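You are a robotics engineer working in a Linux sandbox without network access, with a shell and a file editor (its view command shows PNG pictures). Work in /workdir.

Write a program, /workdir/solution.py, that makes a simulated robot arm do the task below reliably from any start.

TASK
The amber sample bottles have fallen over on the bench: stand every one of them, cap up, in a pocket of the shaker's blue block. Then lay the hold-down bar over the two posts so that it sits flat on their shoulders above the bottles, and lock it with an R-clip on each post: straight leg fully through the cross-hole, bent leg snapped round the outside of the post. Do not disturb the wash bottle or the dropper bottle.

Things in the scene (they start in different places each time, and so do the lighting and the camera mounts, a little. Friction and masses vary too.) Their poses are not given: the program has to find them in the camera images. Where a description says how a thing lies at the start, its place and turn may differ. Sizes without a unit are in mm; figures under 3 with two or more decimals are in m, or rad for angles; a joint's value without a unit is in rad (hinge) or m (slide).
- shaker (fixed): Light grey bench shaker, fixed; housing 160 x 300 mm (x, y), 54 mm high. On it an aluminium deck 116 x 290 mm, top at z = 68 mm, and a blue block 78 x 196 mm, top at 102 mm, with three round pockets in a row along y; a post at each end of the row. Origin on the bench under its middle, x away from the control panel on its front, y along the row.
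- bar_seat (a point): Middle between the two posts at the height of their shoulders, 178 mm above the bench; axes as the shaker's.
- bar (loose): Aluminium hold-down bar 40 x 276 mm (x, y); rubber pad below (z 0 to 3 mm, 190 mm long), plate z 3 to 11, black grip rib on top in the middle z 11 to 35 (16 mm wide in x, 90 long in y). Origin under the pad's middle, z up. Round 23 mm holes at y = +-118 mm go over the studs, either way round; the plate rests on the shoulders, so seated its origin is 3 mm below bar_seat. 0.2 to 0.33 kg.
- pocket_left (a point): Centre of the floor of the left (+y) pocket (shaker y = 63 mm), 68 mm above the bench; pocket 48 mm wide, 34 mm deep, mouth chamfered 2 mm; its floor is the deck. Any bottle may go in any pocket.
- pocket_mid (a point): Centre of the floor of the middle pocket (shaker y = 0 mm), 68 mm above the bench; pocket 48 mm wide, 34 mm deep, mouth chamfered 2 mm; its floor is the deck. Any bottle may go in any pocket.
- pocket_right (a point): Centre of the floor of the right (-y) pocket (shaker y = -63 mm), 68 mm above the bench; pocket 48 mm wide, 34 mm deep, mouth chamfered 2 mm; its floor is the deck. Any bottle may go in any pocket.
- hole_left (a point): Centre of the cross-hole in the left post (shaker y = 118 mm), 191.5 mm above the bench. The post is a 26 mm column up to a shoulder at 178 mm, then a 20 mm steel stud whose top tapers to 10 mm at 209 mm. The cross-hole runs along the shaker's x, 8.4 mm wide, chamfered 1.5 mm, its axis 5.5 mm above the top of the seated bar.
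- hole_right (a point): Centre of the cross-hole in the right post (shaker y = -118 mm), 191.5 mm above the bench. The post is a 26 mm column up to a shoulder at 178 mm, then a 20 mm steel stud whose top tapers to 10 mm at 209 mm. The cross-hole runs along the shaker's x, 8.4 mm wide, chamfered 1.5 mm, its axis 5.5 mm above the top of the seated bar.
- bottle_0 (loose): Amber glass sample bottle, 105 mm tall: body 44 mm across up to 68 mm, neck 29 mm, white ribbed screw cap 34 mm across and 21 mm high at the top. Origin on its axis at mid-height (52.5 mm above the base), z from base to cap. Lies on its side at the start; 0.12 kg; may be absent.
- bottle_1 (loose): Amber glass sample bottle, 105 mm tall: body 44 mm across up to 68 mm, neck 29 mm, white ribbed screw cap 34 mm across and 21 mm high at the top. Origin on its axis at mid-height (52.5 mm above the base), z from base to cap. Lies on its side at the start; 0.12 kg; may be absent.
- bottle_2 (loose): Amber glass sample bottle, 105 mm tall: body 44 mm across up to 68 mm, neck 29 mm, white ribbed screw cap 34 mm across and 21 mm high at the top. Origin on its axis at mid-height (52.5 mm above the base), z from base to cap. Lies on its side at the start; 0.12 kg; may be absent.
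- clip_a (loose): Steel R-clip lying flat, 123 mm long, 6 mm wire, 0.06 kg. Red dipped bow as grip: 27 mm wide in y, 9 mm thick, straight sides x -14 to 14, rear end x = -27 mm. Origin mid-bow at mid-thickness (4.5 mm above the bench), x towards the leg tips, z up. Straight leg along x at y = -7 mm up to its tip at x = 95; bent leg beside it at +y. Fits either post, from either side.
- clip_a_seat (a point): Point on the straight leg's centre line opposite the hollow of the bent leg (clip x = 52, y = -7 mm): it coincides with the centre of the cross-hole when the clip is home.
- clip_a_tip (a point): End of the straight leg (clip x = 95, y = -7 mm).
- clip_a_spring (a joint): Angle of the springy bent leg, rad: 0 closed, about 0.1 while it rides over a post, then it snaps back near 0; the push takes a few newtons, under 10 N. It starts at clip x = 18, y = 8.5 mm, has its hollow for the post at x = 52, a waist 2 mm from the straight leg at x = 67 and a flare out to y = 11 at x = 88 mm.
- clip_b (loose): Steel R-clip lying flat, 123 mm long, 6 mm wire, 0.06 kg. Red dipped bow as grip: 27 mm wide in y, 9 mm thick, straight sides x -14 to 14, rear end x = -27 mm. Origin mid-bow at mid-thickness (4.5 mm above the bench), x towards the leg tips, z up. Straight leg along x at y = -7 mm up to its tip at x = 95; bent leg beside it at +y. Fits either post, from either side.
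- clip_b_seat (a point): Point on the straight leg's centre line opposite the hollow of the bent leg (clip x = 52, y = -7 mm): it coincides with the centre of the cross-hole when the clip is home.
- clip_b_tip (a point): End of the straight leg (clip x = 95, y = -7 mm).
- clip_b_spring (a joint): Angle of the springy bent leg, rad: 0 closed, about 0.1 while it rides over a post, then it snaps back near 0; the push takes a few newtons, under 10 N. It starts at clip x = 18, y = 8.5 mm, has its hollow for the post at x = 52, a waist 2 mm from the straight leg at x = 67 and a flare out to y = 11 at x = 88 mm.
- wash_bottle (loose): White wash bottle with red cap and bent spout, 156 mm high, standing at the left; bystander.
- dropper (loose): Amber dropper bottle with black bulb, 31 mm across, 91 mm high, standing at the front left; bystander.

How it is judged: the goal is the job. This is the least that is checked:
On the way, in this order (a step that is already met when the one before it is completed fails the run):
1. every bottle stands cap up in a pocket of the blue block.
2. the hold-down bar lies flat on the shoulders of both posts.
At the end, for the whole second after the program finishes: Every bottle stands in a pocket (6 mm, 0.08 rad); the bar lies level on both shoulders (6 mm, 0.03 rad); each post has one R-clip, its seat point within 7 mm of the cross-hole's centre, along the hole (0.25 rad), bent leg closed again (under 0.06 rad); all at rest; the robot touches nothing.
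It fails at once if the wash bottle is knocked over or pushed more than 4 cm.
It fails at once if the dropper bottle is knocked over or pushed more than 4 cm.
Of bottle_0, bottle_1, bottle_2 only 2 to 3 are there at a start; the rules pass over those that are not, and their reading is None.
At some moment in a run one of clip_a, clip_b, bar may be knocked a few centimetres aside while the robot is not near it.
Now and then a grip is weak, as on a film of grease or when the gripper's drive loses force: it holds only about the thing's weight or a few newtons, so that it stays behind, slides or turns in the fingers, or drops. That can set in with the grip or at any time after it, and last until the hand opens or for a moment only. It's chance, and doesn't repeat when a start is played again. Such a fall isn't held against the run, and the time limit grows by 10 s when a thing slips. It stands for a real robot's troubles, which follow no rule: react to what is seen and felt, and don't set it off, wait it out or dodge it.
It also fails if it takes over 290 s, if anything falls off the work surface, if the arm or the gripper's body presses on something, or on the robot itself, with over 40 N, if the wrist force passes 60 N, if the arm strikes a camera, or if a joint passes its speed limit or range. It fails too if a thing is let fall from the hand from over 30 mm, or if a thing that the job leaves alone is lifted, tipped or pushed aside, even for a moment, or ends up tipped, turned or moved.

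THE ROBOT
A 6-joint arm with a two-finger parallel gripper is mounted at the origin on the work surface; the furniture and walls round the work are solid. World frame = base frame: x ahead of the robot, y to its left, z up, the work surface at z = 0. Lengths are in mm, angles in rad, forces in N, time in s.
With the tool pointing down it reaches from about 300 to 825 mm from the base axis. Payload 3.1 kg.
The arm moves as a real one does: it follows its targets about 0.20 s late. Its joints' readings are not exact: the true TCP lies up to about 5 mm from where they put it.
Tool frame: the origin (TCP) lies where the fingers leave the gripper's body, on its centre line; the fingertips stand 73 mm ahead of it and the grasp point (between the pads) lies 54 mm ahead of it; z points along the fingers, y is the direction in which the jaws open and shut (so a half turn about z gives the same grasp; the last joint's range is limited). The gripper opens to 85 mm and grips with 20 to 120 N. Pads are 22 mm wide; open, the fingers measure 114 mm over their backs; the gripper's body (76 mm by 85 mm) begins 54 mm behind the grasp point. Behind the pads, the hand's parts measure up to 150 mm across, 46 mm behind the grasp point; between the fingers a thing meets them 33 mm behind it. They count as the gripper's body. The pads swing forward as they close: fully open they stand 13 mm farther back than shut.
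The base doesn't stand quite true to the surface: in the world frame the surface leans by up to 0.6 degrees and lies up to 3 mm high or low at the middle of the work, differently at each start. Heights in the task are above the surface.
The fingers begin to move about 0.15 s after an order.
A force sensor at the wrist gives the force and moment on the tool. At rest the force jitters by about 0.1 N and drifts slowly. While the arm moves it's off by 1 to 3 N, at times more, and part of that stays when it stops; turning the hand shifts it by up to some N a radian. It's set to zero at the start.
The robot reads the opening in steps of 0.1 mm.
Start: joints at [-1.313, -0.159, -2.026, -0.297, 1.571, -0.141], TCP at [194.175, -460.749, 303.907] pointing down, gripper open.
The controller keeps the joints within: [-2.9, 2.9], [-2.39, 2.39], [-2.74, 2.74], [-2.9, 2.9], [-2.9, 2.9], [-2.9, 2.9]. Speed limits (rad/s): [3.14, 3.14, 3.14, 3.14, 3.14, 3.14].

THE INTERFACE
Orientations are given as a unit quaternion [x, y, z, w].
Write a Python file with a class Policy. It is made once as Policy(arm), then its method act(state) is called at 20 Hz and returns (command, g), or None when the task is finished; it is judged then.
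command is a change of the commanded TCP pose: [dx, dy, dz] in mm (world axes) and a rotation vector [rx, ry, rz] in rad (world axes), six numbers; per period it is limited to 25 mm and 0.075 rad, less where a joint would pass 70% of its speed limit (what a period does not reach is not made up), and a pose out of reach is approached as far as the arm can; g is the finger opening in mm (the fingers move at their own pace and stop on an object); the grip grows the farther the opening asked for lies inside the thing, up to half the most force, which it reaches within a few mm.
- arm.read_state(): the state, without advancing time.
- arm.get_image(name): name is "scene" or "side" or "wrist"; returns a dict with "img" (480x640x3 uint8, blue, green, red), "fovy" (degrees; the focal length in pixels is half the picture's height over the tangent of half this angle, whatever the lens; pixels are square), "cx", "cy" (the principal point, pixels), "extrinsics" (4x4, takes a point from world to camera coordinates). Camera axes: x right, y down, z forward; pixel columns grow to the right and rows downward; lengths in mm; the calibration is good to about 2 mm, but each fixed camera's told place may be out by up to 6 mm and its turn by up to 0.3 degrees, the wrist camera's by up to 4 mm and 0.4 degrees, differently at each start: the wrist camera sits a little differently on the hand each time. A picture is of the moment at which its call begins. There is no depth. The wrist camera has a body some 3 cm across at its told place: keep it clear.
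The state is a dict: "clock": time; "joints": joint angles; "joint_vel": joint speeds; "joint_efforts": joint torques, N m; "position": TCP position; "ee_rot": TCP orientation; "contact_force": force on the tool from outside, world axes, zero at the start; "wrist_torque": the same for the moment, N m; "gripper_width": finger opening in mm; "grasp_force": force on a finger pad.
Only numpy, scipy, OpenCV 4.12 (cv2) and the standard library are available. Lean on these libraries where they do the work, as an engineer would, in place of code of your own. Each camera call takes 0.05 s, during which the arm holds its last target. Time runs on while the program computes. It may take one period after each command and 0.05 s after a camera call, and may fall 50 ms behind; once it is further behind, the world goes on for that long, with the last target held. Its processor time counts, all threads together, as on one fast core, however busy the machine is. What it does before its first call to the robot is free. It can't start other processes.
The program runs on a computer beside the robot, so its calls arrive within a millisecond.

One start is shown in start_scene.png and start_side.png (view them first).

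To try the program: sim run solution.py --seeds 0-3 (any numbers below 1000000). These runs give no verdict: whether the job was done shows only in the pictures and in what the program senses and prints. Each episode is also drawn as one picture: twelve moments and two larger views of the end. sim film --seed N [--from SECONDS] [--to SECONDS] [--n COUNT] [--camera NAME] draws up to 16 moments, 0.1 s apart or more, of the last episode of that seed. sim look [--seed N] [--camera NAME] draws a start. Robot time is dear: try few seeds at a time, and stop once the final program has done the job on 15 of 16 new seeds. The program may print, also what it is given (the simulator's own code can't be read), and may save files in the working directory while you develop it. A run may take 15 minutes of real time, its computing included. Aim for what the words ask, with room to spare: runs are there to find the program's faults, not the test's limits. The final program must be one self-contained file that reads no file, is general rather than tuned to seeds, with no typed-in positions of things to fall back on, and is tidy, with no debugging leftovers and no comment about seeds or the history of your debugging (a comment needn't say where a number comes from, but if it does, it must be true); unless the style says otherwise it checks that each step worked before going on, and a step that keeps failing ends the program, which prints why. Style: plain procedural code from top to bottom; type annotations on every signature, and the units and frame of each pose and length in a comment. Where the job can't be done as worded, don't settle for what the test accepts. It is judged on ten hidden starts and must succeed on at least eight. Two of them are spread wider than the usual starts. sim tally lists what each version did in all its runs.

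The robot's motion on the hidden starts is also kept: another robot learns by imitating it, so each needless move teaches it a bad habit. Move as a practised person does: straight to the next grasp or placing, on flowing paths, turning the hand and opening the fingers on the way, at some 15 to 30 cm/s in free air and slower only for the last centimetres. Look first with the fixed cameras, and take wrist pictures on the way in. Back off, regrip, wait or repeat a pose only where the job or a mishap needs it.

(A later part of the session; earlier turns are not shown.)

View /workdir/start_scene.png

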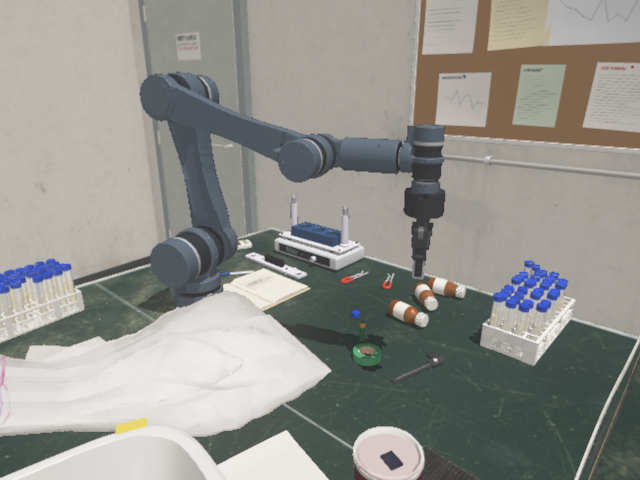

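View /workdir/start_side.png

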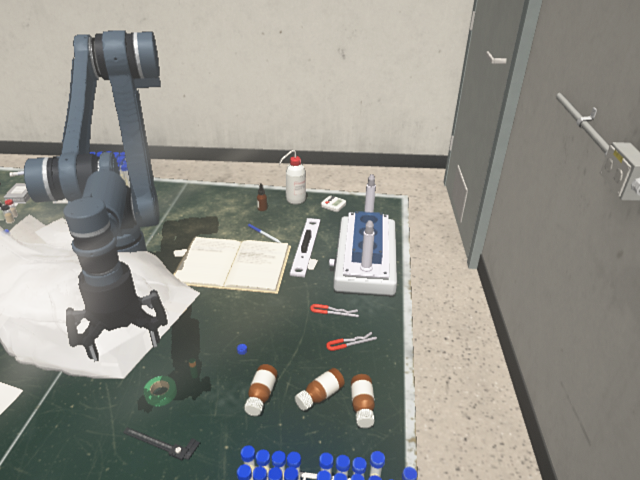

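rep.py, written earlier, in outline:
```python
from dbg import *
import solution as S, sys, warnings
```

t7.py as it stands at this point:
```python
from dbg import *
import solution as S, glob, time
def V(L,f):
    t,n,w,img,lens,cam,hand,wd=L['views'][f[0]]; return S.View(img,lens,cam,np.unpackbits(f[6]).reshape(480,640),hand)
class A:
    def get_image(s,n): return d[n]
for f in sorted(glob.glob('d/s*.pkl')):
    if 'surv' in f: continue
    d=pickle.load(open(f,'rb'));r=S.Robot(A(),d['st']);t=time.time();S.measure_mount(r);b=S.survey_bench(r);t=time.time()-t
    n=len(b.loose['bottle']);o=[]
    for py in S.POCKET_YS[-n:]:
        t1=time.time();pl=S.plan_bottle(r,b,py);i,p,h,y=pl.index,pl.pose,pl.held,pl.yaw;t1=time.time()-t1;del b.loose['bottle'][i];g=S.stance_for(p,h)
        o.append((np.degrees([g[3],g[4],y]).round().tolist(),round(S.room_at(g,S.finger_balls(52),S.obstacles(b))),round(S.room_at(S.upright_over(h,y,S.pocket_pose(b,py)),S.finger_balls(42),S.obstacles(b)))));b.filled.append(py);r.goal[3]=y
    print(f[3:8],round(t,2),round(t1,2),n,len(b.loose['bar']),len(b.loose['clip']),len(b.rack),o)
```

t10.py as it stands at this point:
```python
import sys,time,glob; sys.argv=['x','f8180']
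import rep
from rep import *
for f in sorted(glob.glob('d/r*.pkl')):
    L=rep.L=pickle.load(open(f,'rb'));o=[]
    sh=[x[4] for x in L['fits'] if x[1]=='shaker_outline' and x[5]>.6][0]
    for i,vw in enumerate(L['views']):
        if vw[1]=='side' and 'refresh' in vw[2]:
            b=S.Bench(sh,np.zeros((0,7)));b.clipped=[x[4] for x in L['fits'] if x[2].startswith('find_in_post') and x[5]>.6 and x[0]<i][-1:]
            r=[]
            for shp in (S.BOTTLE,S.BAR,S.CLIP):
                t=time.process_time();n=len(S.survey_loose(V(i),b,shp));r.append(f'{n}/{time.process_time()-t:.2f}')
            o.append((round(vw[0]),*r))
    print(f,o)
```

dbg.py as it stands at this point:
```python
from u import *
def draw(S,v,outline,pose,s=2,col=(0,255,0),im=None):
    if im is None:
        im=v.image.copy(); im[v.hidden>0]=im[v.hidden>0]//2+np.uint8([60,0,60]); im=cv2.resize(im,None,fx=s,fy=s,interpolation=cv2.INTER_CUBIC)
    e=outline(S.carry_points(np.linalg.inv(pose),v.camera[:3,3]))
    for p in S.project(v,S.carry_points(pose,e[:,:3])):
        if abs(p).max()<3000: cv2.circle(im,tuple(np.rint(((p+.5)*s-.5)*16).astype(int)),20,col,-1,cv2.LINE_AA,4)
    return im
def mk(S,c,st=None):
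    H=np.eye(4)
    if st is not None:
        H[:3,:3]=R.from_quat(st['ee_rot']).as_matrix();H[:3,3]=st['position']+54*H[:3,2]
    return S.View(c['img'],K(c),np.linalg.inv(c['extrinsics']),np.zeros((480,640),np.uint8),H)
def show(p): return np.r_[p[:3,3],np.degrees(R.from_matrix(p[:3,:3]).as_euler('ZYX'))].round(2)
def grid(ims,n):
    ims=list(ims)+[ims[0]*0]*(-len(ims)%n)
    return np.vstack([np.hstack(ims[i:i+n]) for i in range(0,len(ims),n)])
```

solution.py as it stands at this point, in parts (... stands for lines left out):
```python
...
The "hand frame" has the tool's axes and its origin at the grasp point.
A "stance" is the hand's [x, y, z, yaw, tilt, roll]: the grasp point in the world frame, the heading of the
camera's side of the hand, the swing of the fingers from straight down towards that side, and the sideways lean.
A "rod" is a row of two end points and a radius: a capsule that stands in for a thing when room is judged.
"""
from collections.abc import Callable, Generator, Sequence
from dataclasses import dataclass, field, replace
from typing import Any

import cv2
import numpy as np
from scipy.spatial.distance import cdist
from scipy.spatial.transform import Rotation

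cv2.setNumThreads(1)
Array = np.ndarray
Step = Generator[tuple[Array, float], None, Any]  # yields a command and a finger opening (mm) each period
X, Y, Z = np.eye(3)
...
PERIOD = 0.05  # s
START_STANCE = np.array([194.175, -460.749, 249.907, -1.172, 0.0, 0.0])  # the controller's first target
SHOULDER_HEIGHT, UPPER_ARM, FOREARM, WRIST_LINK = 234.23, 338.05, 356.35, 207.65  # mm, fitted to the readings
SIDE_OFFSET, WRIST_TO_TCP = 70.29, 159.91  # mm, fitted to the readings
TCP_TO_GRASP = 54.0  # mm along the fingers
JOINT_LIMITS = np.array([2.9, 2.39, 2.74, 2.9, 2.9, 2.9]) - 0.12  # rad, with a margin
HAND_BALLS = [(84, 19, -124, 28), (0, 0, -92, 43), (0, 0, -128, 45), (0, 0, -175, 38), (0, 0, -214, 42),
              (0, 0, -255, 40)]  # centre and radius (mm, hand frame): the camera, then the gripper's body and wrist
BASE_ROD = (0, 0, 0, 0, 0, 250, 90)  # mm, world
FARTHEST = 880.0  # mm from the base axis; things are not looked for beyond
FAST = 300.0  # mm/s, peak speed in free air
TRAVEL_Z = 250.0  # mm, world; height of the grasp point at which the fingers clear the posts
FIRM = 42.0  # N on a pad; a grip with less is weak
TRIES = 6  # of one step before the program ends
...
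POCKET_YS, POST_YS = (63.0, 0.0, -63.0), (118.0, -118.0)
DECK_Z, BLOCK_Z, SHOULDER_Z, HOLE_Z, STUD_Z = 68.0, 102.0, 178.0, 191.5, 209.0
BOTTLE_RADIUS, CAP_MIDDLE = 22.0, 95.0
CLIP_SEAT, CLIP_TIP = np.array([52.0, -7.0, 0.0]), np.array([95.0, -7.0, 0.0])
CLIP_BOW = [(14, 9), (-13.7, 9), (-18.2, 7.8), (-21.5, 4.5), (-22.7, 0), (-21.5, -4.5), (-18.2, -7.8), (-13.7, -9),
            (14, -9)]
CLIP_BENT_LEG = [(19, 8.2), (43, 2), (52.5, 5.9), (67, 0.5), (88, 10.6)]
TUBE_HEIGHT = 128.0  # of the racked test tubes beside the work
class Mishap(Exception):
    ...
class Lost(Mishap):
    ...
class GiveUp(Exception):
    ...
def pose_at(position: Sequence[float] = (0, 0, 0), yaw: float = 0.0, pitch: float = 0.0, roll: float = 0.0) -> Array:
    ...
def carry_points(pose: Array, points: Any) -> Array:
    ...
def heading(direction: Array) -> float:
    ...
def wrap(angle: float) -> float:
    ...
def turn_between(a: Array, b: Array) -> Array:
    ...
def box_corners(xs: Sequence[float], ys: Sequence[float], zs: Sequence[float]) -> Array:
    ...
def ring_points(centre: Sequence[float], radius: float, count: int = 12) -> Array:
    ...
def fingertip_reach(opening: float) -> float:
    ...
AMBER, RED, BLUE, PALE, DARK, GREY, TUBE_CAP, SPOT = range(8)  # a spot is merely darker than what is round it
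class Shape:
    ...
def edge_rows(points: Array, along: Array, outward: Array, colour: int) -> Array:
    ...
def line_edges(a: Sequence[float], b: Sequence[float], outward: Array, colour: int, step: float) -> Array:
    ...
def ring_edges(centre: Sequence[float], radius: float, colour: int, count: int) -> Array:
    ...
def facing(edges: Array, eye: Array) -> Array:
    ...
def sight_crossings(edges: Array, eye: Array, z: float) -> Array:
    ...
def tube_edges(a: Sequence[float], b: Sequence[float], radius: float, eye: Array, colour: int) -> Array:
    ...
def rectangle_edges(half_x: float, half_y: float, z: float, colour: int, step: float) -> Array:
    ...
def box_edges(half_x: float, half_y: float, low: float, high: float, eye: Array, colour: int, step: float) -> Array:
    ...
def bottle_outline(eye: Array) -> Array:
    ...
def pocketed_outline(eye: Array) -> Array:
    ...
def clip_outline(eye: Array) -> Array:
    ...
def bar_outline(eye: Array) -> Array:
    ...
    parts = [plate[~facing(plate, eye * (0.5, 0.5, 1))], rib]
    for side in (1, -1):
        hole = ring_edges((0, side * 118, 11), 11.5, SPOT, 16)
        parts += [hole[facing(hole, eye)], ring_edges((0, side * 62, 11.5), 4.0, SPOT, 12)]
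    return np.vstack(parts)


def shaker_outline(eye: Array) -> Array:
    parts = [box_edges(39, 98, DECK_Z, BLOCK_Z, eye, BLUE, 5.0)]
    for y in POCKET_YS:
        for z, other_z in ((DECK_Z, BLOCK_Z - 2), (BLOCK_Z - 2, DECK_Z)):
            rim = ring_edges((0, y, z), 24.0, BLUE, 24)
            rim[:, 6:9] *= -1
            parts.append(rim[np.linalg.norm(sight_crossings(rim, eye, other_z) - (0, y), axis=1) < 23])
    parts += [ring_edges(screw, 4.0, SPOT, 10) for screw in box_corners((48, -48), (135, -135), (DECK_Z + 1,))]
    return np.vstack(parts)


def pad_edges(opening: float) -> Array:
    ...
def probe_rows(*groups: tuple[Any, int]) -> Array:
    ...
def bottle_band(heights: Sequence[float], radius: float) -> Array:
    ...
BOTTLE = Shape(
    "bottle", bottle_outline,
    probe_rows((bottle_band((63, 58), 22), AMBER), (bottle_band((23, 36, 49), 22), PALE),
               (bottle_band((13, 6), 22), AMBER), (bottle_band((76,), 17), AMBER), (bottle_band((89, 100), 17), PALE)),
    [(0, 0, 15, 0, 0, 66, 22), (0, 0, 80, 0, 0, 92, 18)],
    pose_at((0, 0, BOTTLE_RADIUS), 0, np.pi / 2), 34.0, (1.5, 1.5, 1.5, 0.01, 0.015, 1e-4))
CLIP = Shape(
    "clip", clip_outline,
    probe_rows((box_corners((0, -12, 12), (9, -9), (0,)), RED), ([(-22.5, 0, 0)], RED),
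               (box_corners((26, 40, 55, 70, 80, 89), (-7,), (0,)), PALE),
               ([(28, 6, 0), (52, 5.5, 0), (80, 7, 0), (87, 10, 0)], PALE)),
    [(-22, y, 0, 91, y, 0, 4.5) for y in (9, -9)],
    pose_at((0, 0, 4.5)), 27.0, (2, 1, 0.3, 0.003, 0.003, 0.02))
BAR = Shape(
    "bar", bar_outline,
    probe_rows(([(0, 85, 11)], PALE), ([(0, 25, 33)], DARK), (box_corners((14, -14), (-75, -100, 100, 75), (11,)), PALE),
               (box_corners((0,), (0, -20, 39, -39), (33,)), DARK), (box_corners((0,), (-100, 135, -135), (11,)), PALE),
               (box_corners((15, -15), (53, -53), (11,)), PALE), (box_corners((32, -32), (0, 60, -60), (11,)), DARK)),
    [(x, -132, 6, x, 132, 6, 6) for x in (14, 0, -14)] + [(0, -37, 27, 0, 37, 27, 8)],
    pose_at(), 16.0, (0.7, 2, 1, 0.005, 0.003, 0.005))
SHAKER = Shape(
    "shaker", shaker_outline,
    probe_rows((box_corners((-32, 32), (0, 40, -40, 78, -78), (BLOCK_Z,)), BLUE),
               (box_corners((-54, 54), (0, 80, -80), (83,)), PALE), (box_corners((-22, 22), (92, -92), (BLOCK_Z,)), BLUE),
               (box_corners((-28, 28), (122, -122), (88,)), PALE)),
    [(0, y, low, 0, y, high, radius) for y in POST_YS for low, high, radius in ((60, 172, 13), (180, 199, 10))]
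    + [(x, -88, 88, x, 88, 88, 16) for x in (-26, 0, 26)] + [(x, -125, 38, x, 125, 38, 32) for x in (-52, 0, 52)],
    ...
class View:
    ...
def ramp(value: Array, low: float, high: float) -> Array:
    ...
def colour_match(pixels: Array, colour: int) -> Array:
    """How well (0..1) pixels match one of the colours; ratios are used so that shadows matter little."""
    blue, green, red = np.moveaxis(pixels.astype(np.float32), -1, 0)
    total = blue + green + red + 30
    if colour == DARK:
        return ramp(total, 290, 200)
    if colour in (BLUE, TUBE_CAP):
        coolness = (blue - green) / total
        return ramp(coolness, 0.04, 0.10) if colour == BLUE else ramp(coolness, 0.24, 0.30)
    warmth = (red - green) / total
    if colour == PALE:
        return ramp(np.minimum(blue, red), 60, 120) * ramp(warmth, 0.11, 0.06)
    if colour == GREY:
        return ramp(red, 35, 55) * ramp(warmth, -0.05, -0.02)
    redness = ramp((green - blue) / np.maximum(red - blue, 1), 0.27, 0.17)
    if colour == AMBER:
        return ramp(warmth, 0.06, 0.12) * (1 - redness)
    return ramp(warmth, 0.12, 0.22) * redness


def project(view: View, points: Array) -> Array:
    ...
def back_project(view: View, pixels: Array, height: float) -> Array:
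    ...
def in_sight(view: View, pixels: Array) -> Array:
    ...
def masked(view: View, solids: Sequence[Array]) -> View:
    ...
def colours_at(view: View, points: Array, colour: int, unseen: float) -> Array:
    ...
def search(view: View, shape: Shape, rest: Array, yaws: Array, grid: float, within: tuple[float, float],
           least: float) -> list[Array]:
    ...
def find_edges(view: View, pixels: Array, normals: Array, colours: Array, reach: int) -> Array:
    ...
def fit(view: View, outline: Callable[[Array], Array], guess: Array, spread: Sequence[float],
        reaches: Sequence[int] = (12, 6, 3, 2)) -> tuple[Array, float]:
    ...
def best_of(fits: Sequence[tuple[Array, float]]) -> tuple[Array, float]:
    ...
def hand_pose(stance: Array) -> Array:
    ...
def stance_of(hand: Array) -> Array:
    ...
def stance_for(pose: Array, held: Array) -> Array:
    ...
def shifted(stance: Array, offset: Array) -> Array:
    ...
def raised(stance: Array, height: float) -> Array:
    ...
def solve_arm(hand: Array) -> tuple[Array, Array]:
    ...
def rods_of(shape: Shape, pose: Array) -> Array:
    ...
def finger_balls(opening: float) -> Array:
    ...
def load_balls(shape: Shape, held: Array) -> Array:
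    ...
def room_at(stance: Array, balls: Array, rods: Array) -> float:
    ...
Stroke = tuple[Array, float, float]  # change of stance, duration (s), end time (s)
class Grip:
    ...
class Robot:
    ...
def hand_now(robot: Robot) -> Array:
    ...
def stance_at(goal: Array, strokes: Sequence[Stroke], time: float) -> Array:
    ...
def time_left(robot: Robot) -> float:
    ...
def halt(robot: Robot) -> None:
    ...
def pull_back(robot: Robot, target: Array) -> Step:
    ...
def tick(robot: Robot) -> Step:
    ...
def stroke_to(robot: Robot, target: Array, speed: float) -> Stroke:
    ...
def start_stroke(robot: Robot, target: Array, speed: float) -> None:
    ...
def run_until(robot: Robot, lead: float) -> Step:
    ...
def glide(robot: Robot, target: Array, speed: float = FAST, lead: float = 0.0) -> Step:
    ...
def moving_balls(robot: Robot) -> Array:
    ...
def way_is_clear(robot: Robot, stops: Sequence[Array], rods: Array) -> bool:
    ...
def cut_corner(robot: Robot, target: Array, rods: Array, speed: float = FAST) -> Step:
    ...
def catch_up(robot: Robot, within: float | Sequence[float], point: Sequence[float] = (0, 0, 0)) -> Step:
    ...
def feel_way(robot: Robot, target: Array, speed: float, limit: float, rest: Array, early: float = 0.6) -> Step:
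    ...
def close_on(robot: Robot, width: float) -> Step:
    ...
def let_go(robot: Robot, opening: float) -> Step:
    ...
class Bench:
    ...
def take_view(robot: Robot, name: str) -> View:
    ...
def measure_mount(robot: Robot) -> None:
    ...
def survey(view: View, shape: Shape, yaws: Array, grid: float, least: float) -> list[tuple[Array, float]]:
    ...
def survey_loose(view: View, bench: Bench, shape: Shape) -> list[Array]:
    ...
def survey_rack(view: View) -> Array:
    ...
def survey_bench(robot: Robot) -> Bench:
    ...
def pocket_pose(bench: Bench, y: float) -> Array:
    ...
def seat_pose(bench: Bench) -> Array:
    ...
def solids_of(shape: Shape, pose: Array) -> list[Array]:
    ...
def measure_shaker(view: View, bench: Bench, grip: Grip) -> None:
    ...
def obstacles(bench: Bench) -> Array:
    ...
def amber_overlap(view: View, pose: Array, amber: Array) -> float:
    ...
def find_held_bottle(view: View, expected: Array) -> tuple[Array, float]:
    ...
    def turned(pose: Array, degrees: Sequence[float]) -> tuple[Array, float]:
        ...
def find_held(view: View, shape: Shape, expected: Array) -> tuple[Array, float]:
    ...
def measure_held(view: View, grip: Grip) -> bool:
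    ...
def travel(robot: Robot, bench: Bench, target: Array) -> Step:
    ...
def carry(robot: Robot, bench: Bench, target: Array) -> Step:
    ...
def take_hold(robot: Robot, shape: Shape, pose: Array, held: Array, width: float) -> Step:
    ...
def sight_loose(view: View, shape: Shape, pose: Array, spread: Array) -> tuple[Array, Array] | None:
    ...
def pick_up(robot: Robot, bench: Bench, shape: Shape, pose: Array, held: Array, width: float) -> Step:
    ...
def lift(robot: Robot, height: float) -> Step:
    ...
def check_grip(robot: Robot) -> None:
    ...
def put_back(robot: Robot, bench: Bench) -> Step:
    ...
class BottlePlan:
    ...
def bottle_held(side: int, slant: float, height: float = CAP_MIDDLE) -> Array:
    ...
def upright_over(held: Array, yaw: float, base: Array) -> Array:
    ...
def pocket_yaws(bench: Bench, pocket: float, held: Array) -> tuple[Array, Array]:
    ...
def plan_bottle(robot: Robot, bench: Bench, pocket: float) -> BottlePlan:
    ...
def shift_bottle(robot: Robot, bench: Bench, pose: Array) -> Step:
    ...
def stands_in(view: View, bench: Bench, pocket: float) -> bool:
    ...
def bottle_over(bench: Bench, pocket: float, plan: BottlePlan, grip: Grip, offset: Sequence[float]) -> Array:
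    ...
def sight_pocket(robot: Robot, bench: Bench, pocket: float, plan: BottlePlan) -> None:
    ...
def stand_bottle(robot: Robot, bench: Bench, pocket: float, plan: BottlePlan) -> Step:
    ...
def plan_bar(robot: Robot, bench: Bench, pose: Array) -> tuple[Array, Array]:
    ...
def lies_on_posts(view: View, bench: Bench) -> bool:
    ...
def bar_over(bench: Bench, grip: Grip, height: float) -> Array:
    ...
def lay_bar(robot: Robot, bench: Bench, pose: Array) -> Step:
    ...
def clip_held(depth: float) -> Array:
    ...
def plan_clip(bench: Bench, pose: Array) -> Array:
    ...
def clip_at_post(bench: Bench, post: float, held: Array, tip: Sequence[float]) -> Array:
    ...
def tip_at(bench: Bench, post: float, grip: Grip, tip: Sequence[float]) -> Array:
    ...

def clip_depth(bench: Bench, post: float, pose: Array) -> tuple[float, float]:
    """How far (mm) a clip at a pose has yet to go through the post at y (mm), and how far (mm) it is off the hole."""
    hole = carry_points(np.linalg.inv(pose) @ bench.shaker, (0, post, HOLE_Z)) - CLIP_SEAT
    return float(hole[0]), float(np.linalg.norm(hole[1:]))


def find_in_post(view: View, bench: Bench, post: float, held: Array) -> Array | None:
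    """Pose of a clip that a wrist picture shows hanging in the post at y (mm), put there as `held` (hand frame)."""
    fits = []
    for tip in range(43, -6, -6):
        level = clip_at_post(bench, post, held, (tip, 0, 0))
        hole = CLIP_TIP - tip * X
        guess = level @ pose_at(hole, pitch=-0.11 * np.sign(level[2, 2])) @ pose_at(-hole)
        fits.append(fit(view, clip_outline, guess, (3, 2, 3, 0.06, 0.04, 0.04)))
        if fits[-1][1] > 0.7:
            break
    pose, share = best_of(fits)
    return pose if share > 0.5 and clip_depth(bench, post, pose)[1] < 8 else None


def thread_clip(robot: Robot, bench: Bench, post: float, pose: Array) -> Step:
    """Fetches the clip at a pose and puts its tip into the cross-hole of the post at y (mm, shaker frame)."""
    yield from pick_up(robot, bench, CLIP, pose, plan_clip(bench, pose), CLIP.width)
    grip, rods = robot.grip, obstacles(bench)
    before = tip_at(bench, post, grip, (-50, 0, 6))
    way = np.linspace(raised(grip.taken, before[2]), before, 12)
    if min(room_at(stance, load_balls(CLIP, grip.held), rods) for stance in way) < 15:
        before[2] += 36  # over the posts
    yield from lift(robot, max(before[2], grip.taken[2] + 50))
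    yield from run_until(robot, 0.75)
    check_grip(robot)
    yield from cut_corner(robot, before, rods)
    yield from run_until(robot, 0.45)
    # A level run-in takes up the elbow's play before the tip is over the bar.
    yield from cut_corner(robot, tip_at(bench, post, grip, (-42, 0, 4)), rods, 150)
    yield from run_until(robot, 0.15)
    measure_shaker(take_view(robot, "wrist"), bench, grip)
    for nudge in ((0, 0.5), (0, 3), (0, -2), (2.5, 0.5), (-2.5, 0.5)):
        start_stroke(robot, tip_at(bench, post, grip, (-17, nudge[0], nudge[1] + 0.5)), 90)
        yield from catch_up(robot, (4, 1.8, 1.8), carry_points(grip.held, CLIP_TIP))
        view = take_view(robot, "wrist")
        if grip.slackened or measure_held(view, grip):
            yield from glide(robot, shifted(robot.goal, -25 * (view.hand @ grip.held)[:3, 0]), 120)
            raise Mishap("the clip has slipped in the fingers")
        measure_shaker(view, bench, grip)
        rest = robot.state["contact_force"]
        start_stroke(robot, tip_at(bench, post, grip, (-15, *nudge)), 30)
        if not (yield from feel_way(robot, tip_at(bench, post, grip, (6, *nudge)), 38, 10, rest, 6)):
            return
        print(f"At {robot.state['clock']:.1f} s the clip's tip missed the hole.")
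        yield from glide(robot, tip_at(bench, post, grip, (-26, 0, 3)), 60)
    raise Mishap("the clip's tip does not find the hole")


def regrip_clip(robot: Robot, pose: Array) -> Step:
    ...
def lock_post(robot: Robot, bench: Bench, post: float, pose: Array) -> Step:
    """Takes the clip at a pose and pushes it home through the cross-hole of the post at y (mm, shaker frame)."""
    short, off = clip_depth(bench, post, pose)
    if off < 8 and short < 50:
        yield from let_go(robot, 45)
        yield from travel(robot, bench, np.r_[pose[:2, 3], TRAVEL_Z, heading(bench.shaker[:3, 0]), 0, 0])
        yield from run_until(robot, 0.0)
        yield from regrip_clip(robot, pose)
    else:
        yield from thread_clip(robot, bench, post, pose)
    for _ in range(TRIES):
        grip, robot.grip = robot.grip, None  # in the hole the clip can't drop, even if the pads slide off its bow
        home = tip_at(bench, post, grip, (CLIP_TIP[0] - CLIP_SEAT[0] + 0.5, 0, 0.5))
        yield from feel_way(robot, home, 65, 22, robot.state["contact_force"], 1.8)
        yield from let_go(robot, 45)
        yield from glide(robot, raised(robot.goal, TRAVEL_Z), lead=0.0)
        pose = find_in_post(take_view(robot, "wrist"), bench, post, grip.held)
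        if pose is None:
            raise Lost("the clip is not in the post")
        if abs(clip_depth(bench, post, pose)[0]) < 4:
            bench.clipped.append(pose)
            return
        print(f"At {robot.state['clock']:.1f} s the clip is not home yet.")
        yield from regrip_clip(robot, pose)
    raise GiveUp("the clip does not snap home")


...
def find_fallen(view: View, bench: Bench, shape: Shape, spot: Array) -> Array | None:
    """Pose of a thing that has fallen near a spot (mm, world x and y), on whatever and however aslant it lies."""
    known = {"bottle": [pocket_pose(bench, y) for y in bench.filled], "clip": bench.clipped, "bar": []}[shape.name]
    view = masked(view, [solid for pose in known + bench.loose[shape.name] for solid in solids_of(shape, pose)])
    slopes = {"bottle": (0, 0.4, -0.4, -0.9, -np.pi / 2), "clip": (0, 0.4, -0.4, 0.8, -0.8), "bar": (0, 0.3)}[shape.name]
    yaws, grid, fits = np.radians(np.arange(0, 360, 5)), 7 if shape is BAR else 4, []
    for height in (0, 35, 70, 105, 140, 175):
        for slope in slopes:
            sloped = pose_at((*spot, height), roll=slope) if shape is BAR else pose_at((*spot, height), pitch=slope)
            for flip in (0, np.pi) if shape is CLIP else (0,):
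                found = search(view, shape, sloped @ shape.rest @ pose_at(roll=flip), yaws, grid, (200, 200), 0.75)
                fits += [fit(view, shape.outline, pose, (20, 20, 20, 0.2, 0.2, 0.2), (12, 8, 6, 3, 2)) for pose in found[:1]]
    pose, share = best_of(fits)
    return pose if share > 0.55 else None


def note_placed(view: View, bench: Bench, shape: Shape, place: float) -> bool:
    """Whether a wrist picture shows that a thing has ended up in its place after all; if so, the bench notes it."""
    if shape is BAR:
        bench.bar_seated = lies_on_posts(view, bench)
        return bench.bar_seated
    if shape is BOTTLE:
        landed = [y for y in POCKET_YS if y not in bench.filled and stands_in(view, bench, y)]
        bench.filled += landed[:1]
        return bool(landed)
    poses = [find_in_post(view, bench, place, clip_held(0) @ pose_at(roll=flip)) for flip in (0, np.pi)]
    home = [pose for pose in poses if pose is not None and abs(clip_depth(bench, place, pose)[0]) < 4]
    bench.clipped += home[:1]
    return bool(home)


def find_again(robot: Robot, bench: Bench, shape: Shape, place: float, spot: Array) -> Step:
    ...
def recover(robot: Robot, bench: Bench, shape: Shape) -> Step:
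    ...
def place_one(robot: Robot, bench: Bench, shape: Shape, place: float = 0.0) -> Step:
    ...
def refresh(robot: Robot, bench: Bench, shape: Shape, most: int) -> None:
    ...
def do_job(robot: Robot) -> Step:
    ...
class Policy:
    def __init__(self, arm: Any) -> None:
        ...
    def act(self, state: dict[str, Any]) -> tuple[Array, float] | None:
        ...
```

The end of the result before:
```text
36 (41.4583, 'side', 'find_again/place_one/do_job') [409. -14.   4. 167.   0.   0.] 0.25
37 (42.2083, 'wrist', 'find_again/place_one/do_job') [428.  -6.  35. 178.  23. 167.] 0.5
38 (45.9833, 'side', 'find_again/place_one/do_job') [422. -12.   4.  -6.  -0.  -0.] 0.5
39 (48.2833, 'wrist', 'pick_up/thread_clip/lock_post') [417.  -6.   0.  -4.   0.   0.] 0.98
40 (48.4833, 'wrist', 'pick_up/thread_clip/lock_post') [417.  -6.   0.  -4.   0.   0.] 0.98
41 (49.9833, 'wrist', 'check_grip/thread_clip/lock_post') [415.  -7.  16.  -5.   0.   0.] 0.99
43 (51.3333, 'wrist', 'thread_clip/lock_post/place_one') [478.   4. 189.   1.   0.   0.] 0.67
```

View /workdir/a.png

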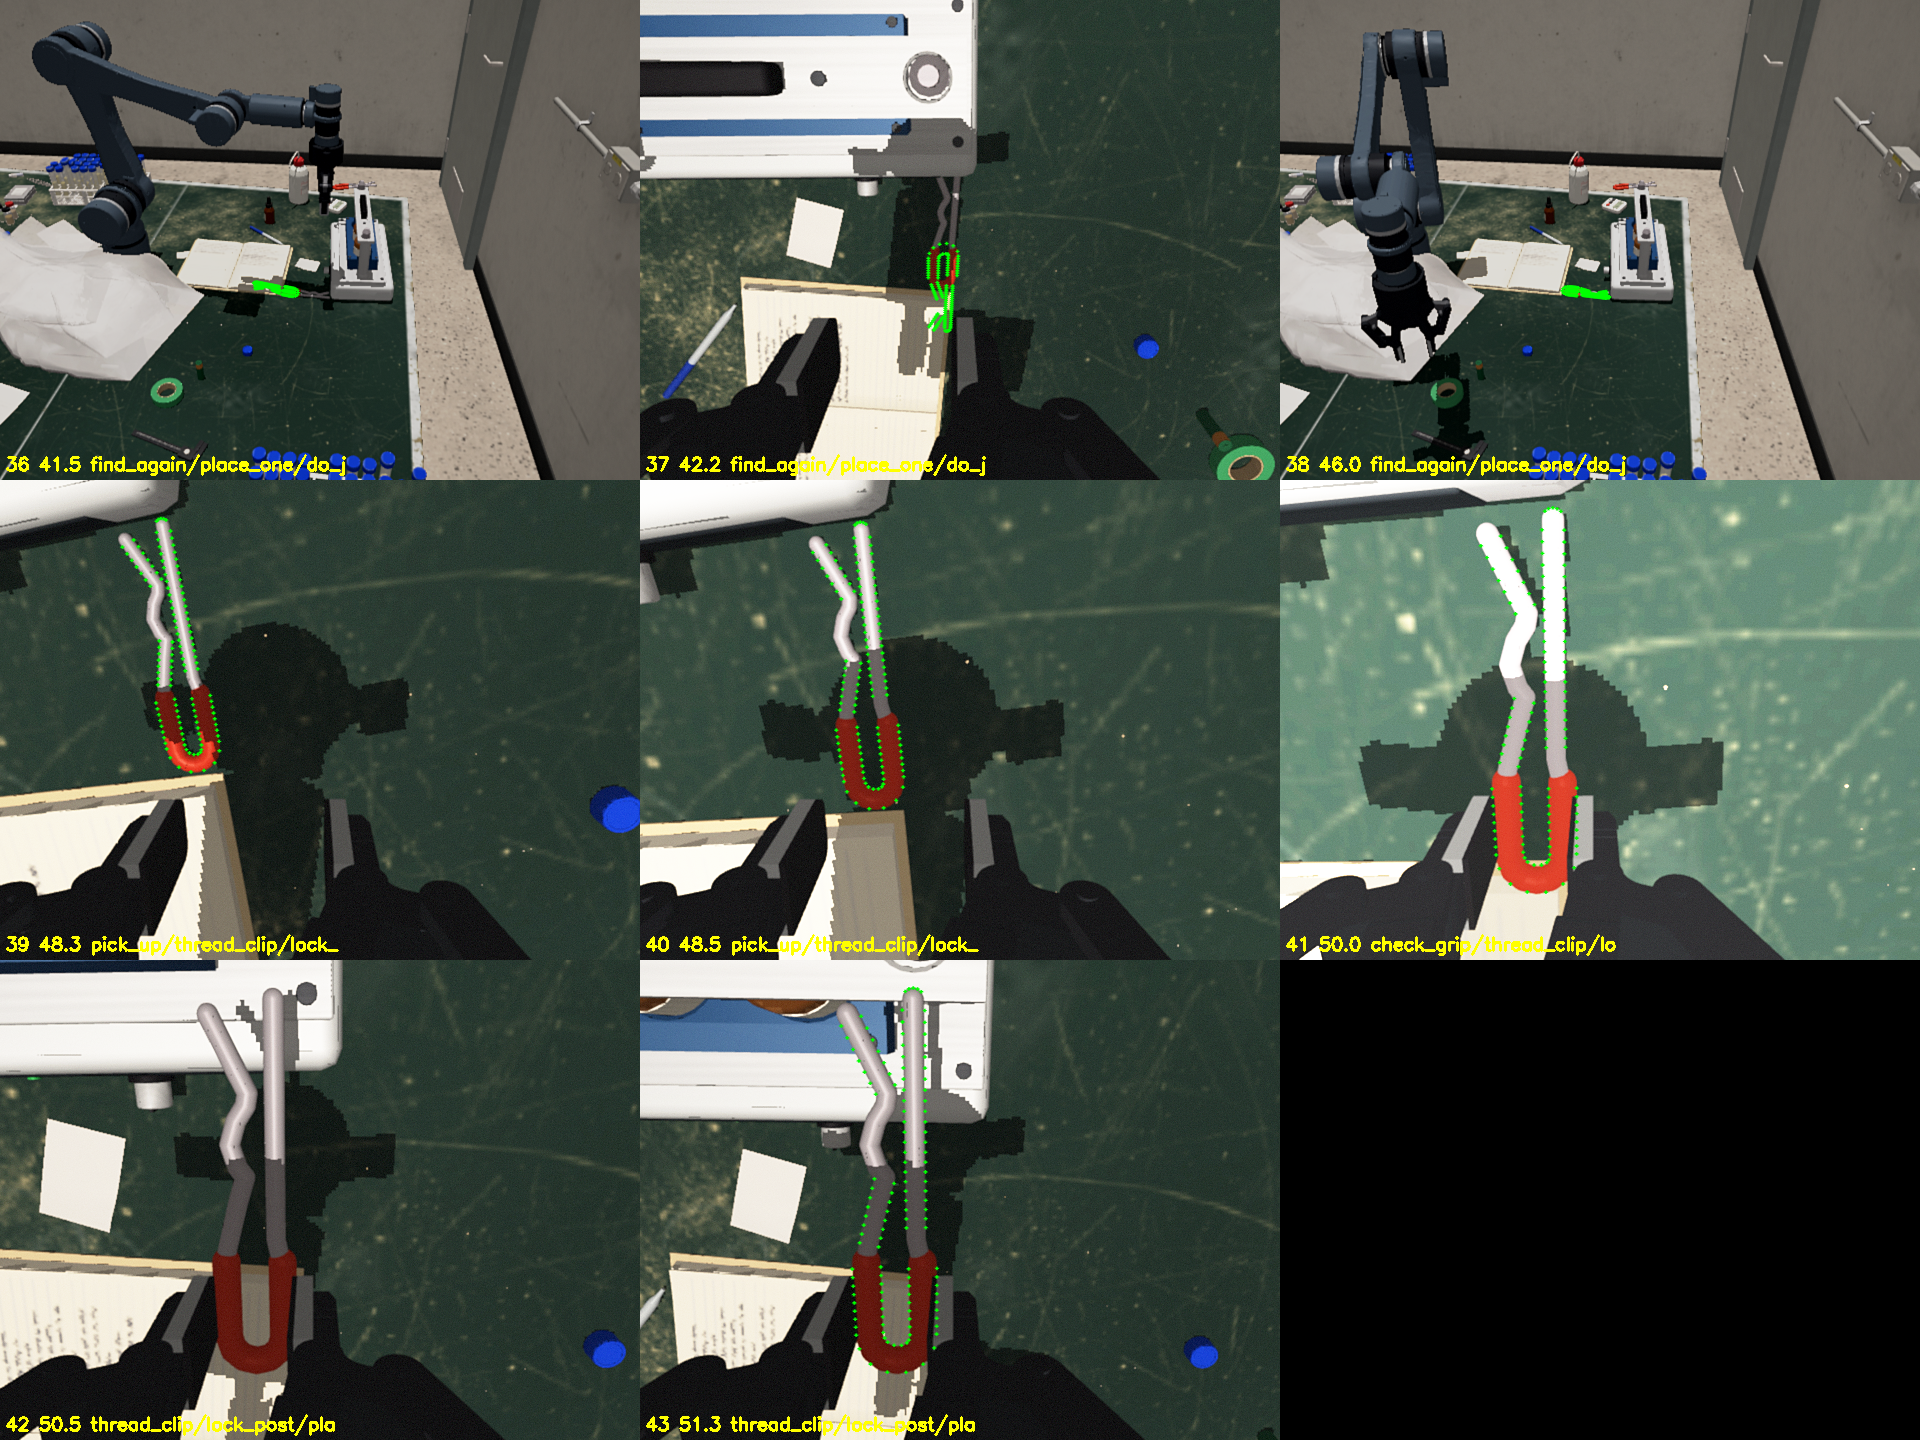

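```bash
cd /workdir && python3 - <<'E'
import sys,glob; sys.argv=['x','3d173']
import rep
from rep import *
true=[f[4] for f in L['fits'] if f[0]==40][0]
for i,p in ((37,true),(40,true),(36,[f[4] for f in L['fits'] if f[0]==38 and f[5]>.45][0]),(38,[f[4] for f in L['fits'] if f[0]==38 and f[5]>.45][0])):
    v=V(i);px=np.rint(S.project(v,S.carry_points(p,S.CLIP.probes[:,:3]))).astype(int);print(i,v.image[px[:,1],px[:,0]].tolist()[5:14], 'bench',v.image[px[10,1]+(8 if i%2==0 and i<39 else 0),px[10,0]+25],v.image[400,400])
for f in sorted(glob.glob('d/r*.pkl')):
    L=rep.L=pickle.load(open(f,'rb'))
    for x in L['fits']:
        if x[1]=='clip_outline' and x[2].startswith('pick_up') and x[5]>.8:
            v=V(x[0]);px=np.rint(S.project(v,S.carry_points(x[4],S.CLIP.probes[7:,:3]))).astype(int).clip(0,(639,479));c=v.image[px[:,1],px[:,0]].astype(int)
            b=v.image[px[:6,1],px[:6,0]+30].astype(int)
            print(f[3:8],'darkest steel',c[c.sum(1).argmin()],'n dark',(c.min(1)<100).sum(),'bench',b[b.sum(1).argmin()],b[b.sum(1).argmax()])
E
```

```text
37 [[7, 19, 95], [17, 27, 103], [80, 80, 84], [80, 80, 86], [82, 83, 89], [215, 219, 230], [78, 79, 81], [93, 95, 96], [80, 80, 90]] bench [54 62 47] [49 55 43]
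40 [[8, 23, 122], [31, 40, 140], [96, 98, 105], [101, 102, 108], [242, 243, 248], [246, 246, 251], [247, 247, 251], [242, 243, 249], [96, 100, 106]] bench [64 78 51] [55 61 47]
36 [[0, 9, 76], [0, 4, 74], [76, 74, 78], [59, 59, 62], [74, 72, 77], [77, 75, 82], [69, 68, 72], [59, 59, 62], [56, 55, 60]] bench [49 58 40] [37 46 28]
38 [[61, 83, 221], [27, 44, 198], [161, 160, 166], [187, 184, 196], [165, 163, 171], [177, 174, 185], [166, 164, 172], [186, 184, 195], [180, 178, 187]] bench [52 61 43] [41 51 32]
09742 darkest steel [96 96 97] n dark 2 bench [22 25 18] [52 57 42]
09742 darkest steel [103  98 103] n dark 1 bench [27 30 23] [60 66 46]
09742 darkest steel [115 112 113] n dark 0 bench [32 36 26] [64 74 55]
09742 darkest steel [180 181 184] n dark 0 bench [50 56 44] [100 117  87]
1c637 darkest steel [205 214 223] n dark 0 bench [65 80 61] [ 87 100  89]
1c637 darkest steel [209 219 227] n dark 0 bench [67 79 61] [80 94 86]
1c637 darkest steel [175 186 194] n dark 0 bench [49 61 44] [61 79 64]
1c637 darkest steel [254 255 255] n dark 0 bench [122 140 119] [127 155 139]
36ac0 darkest steel [147 150 163] n dark 0 bench [34 40 29] [71 84 64]
36ac0 darkest steel [244 244 250] n dark 0 bench [124 146 107] [135 167 127]
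36ac0 darkest steel [255 255 255] n dark 0 bench [113 139 101] [130 158 117]
3d173 darkest steel [126 123 132] n dark 0 bench [34 39 27] [77 97 69]
3d173 darkest steel [197 201 211] n dark 0 bench [68 78 61] [131 157 115]
3d173 darkest steel [ 96  98 105] n dark 2 bench [28 35 27] [63 76 55]
62973 darkest steel [178 182 186] n dark 0 bench [56 66 50] [113 132  96]
62973 darkest steel [198 204 209] n dark 0 bench [103 117  81] [113 135  95]
ca5e9 darkest steel [229 224 231] n dark 0 bench [48 55 34] [62 72 55]
ca5e9 darkest steel [246 244 249] n dark 0 bench [67 82 53] [80 91 65]
f8180 darkest steel [227 230 234] n dark 0 bench [59 70 49] [63 76 59]
f8180 darkest steel [181 185 195] n dark 0 bench [58 73 49] [63 77 53]
```

```bash
cd /workdir && cp solution.py old.py && python3 - <<'E'
s=open('solution.py').read()
a='''        return ramp(np.minimum(blue, red), 60, 120) * ramp(warmth, 0.11, 0.06)
'''
assert a in s
s=s.replace(a,'''        level = np.minimum(blue, red)  # in shadow, only its neutral hue tells a pale thing from the green bench
        return ramp(level + 40 * ramp(warmth, -0.03, -0.01), 60, 120) * ramp(level, 35, 55) * ramp(warmth, 0.11, 0.06)
''')
open('solution.py','w').write(s)
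E
cat > t14.py <<'E'
import sys,glob,collections; sys.argv=['x','3d173']
import rep,old
from rep import *
o=collections.defaultdict(list)
for f in sorted(glob.glob('d/r*.pkl')):
    L=rep.L=pickle.load(open(f,'rb'))
    for x in L['fits']:
        if hasattr(S,x[1]) and len(x)>7 and x[7] is not None and 'fallen' not in x[2]:
            v=V(x[0]);v.hidden=np.unpackbits(x[6]).reshape(480,640)
            a=old.fit(v,getattr(old,x[1]),x[3],x[7],x[8]);b=S.fit(v,getattr(S,x[1]),x[3],x[7],x[8])
            o[(x[1][:6],x[2].split('/')[0],a[1]>.5)].append((a[1],b[1],np.linalg.norm(a[0][:3,3]-b[0][:3,3])))
for k,v in sorted(o.items()):
    v=np.array(v);print(k,len(v),'old',np.percentile(v[:,0],[0,50,100]).round(2),'new',np.percentile(v[:,1],[0,50,100]).round(2),'d',np.percentile(v[:,2],[50,100]).round(1))
L=rep.L=pickle.load(open('d/r3d173.pkl','rb'))
sh=[x[4] for x in L['fits'] if x[1]=='shaker_outline' and x[5]>.6][-1]
b=S.Bench(sh,np.zeros((0,7)),dict(clip=[],bottle=[],bar=[]));b.clipped=[x[4] for x in L['fits'] if x[2].startswith('find_in_post') and x[5]>.6][:1]
print([show(p) for p in S.survey_loose(V(36),b,S.CLIP)]);p=S.find_fallen(V(37),b,S.CLIP,np.array([470,4.]));print(p is not None and show(p))
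E
python3 t14.py; python3 t7.py | cut -c1-30; python3 t10.py
```

```text
('bar_ou', 'find_held', True) 28 old [0.83 0.95 0.97] new [0.83 0.95 0.97] d [0.  0.1]
('bar_ou', 'lies_on_posts', False) 1 old [0.3 0.3 0.3] new [0.3 0.3 0.3] d [0. 0.]
('bar_ou', 'lies_on_posts', True) 7 old [0.71 0.78 0.82] new [0.72 0.79 0.82] d [0. 0.]
('bar_ou', 'pick_up', True) 10 old [0.87 0.93 0.96] new [0.87 0.93 0.96] d [0.  0.1]
('bar_ou', 'sight_loose', False) 5 old [0.09 0.1  0.48] new [0.08 0.09 0.48] d [0.2 0.9]
('bar_ou', 'sight_loose', True) 6 old [0.9  0.93 0.99] new [0.9  0.93 0.99] d [0. 0.]
('bar_ou', 'survey', False) 56 old [0.04 0.22 0.39] new [0.04 0.21 0.4 ] d [0.4 7.5]
('bar_ou', 'survey', True) 9 old [0.82 0.87 0.93] new [0.82 0.87 0.93] d [0.  0.4]
('bottle', 'find_held_bottle', False) 14 old [0.05 0.18 0.5 ] new [0.03 0.18 0.59] d [0.1 0.7]
('bottle', 'find_held_bottle', True) 59 old [0.51 0.62 0.82] new [0.51 0.64 0.82] d [0.1 0.5]
('bottle', 'pick_up', True) 34 old [0.65 0.78 0.81] new [0.64 0.79 0.81] d [0.  0.4]
('bottle', 'sight_loose', True) 20 old [0.61 0.76 0.83] new [0.61 0.78 0.84] d [0.  0.2]
('bottle', 'stands_in', True) 5 old [0.54 0.65 0.75] new [0.59 0.65 0.73] d [0.2 0.3]
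('bottle', 'survey', True) 39 old [0.77 0.85 0.88] new [0.77 0.86 0.9 ] d [0.  0.3]
('clip_o', 'find_held', False) 86 old [0.   0.16 0.48] new [0.02 0.32 0.91] d [1.1 7.3]
('clip_o', 'find_held', True) 90 old [0.51 0.79 1.  ] new [0.57 0.91 1.  ] d [0.  3.5]
('clip_o', 'find_in_post', False) 47 old [0.02 0.07 0.47] new [0.03 0.12 0.44] d [0.8 4.7]
('clip_o', 'find_in_post', True) 16 old [0.54 0.73 0.86] new [0.69 0.81 0.88] d [0.1 1.2]
('clip_o', 'pick_up', True) 24 old [0.55 0.99 1.  ] new [0.55 1.   1.  ] d [0.  0.3]
('clip_o', 'sight_loose', False) 2 old [0.33 0.4  0.47] new [0.33 0.4  0.46] d [0.  0.1]
('clip_o', 'sight_loose', True) 21 old [0.53 0.92 1.  ] new [0.55 0.98 1.  ] d [0.1 1.9]
('clip_o', 'survey', False) 15 old [0.12 0.18 0.5 ] new [0.12 0.18 0.51] d [0.  8.1]
('clip_o', 'survey', True) 36 old [0.55 0.61 0.69] new [0.54 0.57 0.65] d [0.2 0.6]
('pocket', 'stands_in', False) 2 old [0.14 0.29 0.44] new [0.16 0.3  0.44] d [0.1 0.3]
('pocket', 'stands_in', True) 16 old [0.57 0.65 0.85] new [0.57 0.66 0.93] d [0.1 0.7]
('shaker', 'measure_shaker', False) 3 old [0. 0. 0.] new [0. 0. 0.] d [0. 0.]
('shaker', 'measure_shaker', True) 78 old [0.57 0.94 1.  ] new [0.57 0.94 1.  ] d [0. 0.]
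('shaker', 'survey', True) 9 old [0.71 0.74 0.81] new [0.71 0.74 0.81] d [0. 0.]
[]
[417.08  -5.09  -2.19  -4.79  30.52  -0.4 ]
0.pkl 1.19 0.04 2 1 2 94 [([-8
1.pkl 1.15 0.06 3 1 2 80 [([-6
1f354 1.15 0.04 3 1 2 68 [([-1
24618 0.99 0.05 2 1 2 82 [([-7
2ef6b 1.1 0.06 3 1 2 66 [([-76
52887 1.15 0.07 3 1 2 28 [([-9
60d1b 0.84 0.04 3 1 2 53 [([-7
621da 0.74 0.05 3 1 2 76 [([-8
632f2 0.97 0.05 3 1 2 70 [([-7
77a0d 1.08 0.05 3 1 2 92 [([-8
884a3 1.0 0.05 2 1 2 97 [([-13
89a1f 1.21 0.05 3 1 2 80 [([-6
cd861 1.17 0.05 2 1 2 30 [([-8
dc716 1.19 0.05 2 1 2 81 [([-9
d/r09742.pkl []
d/r1c637.pkl []
d/r36ac0.pkl [(10, '2/0.05', '1/1.74', '2/0.16'), (20, '1/0.06', '1/1.64', '2/0.22'), (37, '0/0.03', '0/1.43', '2/0.24'), (56, '0/0.02', '0/1.32', '1/0.15')]
d/r3801b.pkl [(9, '2/0.08', '1/1.74', '2/0.18'), (18, '1/0.06', '1/1.45', '2/0.17')]
d/r3d173.pkl [(8, '1/0.03', '1/1.49', '2/0.25'), (20, '0/0.02', '1/1.35', '2/0.16'), (26, '0/0.04', '0/1.42', '2/0.25'), (35, '0/0.02', '0/1.47', '1/0.18')]
d/r62973.pkl [(9, '1/0.03', '1/1.58', '2/0.20'), (23, '0/0.04', '1/1.33', '2/0.20'), (30, '0/0.03', '0/1.16', '2/0.18'), (39, '0/0.04', '0/1.25', '1/0.15')]
d/rca5e9.pkl [(9, '2/0.05', '1/1.60', '2/0.20'), (18, '1/0.06', '1/1.19', '2/0.21'), (53, '0/0.03', '0/1.18', '2/0.24'), (61, '0/0.03', '0/1.08', '1/0.14')]
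d/rf8180.pkl [(9, '2/0.05', '1/1.54', '2/0.26'), (18, '1/0.03', '1/1.25', '2/0.16'), (36, '0/0.03', '0/1.26', '2/0.21'), (47, '0/0.04', '0/0.96', '1/0.18')]
```

```bash
cd /workdir && python3 - <<'E'
s=open('solution.py').read()
def rep(a,b):
    global s
    assert s.count(a)==1,(s.count(a),a)
    s=s.replace(a,b)
a=s.index('    slopes = {"bottle": (0, 0.4');b=s.index('def note_placed')
s=s[:a]+'''    slopes = {"bottle": (0, 0.4, -0.4, -0.9, -np.pi / 2), "clip": (0, 0.4, -0.4, 0.8, -0.8), "bar": (0, 0.3)}  # rad
    flips = (0, np.pi) if shape is CLIP else (0,)
    yaws, grid, fits = np.radians(np.arange(0, 360, 5)), 7 if shape is BAR else 4, []
    for height, slope, flip in product((0, 35, 70, 105, 140, 175), slopes[shape.name], flips):
        sloped = pose_at((*spot, height), roll=slope) if shape is BAR else pose_at((*spot, height), pitch=slope)
        level = height == 0 and slope in (0, -np.pi / 2)  # on the bench, which is likeliest
        for guess in search(view, shape, sloped @ shape.rest @ pose_at(roll=flip), yaws, grid, (200, 200), 0.75)[:1]:
            spread = np.r_[8, 8, 8, 0.2 * np.abs(guess[2, :3]) + 0.003] if level else (20, 20, 20, 0.2, 0.2, 0.2)
            pose, share = fit(view, shape.outline, guess, spread, (12, 8, 6, 3, 2))
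            if share > 0.6 and rods_of(shape, pose)[:, [2, 5]].min() > -10:
                fits.append((pose, share + 0.15 * level))
    return best_of(fits)[0] if fits else None


'''+s[b:]
rep('from typing import Any\n','from itertools import product\nfrom typing import Any\n')
a=s.index('    for nudge in ((0, 0.5), (0, 3)');b=s.index("    raise Mishap(\"the clip's tip does not find")
s=s[:a]+'''    droop = 0.0  # mm by which the tip has been felt to hang low
    for aside, up in ((0, 0.5), (0, 3), (0, -2), (2.5, 0.5), (-2.5, 0.5)):
        start_stroke(robot, tip_at(bench, post, grip, (-17, aside, up + droop + 0.5)), 90)
        yield from catch_up(robot, (4, 1.8, 1.8), carry_points(grip.held, CLIP_TIP))
        view = take_view(robot, "wrist")
        if grip.slackened or measure_held(view, grip):
            yield from glide(robot, shifted(robot.goal, -25 * (view.hand @ grip.held)[:3, 0]), 120)
            raise Mishap("the clip has slipped in the fingers")
        measure_shaker(view, bench, grip)
        rest = robot.state["contact_force"]
        start_stroke(robot, tip_at(bench, post, grip, (-15, aside, up + droop)), 30)
        short = yield from feel_way(robot, tip_at(bench, post, grip, (6, aside, up + droop)), 38, 10, rest, 6)
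        if not short:
            return
        print(f"At {robot.state['clock']:.1f} s the clip's tip missed the hole.")
        droop += 3.5 * (short > 20)  # stopped that early, it has met the bar's edge
        yield from glide(robot, tip_at(bench, post, grip, (-28, 0, 3)), 60)
'''+s[b:]
open('solution.py','w').write(s)
E
python3 t14.py | tail -1; awk 'length>120{print FILENAME":"NR": "$0}' solution.py; python3 -m pyflakes solution.py; python3 - <<'E'
import ast,re
s=open('/workdir/solution.py').read();t=ast.parse(s)
for n in ast.walk(t):
    if isinstance(n,ast.FunctionDef):
        if not ast.get_docstring(n): print('nodoc',n.name)
        if n.returns is None or any(a.annotation is None and a.arg!='self' for a in n.args.args): print('noann',n.name)
for w in set(re.findall(r'\b[A-Za-z_]\w+\b',s)):
    if len(re.findall(r'\b'+w+r'\b',s))==1 and (w.isupper() or re.search(r'def '+w+r'\(',s)): print('once',w)
E
```

```bash
cd /workdir && cat > t15.py <<'E'
from dbg import *
import solution as S, glob, time, copy, warnings
warnings.simplefilter('ignore')
class A:
    def get_image(s,n): return d[n]
B=[]
for f in sorted(glob.glob('d/s*.pkl')):
    if 'surv' in f: continue
    d=pickle.load(open(f,'rb'));r=S.Robot(A(),d['st']);S.measure_mount(r);B.append(S.survey_bench(r))
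bo=np.array([[*S.carry_points(p,(0,0,52.5))[:2],np.degrees(S.heading(p[:3,2]))] for b in B for p in b.loose['bottle']])
cl=np.array([[*p[:2,3],np.degrees(S.heading(p[:3,0]))] for b in B for p in b.loose['clip']])
ba=np.array([[*p[:2,3],np.degrees(S.heading(p[:3,0]))] for b in B for p in b.loose['bar']])
sh=np.array([[*b.shaker[:2,3],np.degrees(S.heading(b.shaker[:3,0]))] for b in B])
for n,a in (('bottle',bo),('clip',cl),('bar',ba),('shaker',sh)): print(n,a.min(0).round(),a.max(0).round())
pickle.dump(B,open('d/B.pk','wb'))
E
python3 t15.py
```

```text
False
solution.py:278:     probe_rows(([(0, 85, 11)], PALE), ([(0, 25, 33)], DARK), (box_corners((14, -14), (-75, -100, 100, 75), (11,)), PALE),
solution.py:286:                (box_corners((-54, 54), (0, 80, -80), (83,)), PALE), (box_corners((-22, 22), (92, -92), (BLOCK_Z,)), BLUE),
solution.py:795:     turn, step, grid, least = {"bottle": (180, 10, 6, 0.85), "clip": (180, 4, 3, 0.8), "bar": (90, 3, 6, 0.8)}[shape.name]
solution.py:836:         solids = [np.vstack([ring_points((0, 0, z), radius) for z in zs]) for radius, zs in ((24, (0, 72)), (19, (72, 106)))]
solution.py:852:         pose, share = fit(masked(view, solids), shaker_outline, bench.shaker, (1.5, 1.5, 0.5, 0.001, 0.001, 0.002), (9, 4, 2))
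solution.py:1070:     """Yaws (rad) at which the hand could stand a bottle at `held` (hand frame) in a pocket, and the room (mm) at each."""
solution.py:1143:     """Measures the held bottle and the shaker; if the bottle has turned in the fingers, the hand's yaw is chosen anew."""
solution.py:1245:     """Pose (hand frame) of a clip with its tip under the camera and its mid-plane `depth` (mm) behind the fingertips."""
solution.py:1252:     rooms = [room_at(stance_for(pose, way), finger_balls(37), obstacles(bench)) for way in (held, pose_at(yaw=np.pi) @ held)]
nodoc edge_rows
nodoc bottle_outline
nodoc pocketed_outline
nodoc clip_outline
nodoc bar_outline
nodoc shaker_outline
nodoc probe_rows
nodoc ramp
nodoc halt
nodoc do_job
nodoc turned
nodoc __init__
nodoc act
once INTER_LINEAR
once CC_STAT_AREA
once BORDER_REPLICATE
once __init__
once act
once TCP
```

```text
bottle [ 381. -372. -135.] [ 677. -219.  -61.]
clip [ 392. -223.  -22.] [614. -47.  18.]
bar [428.  63.  -8.] [471. 232.  12.]
shaker [590. 106.  -7.] [618. 170.   6.]
```

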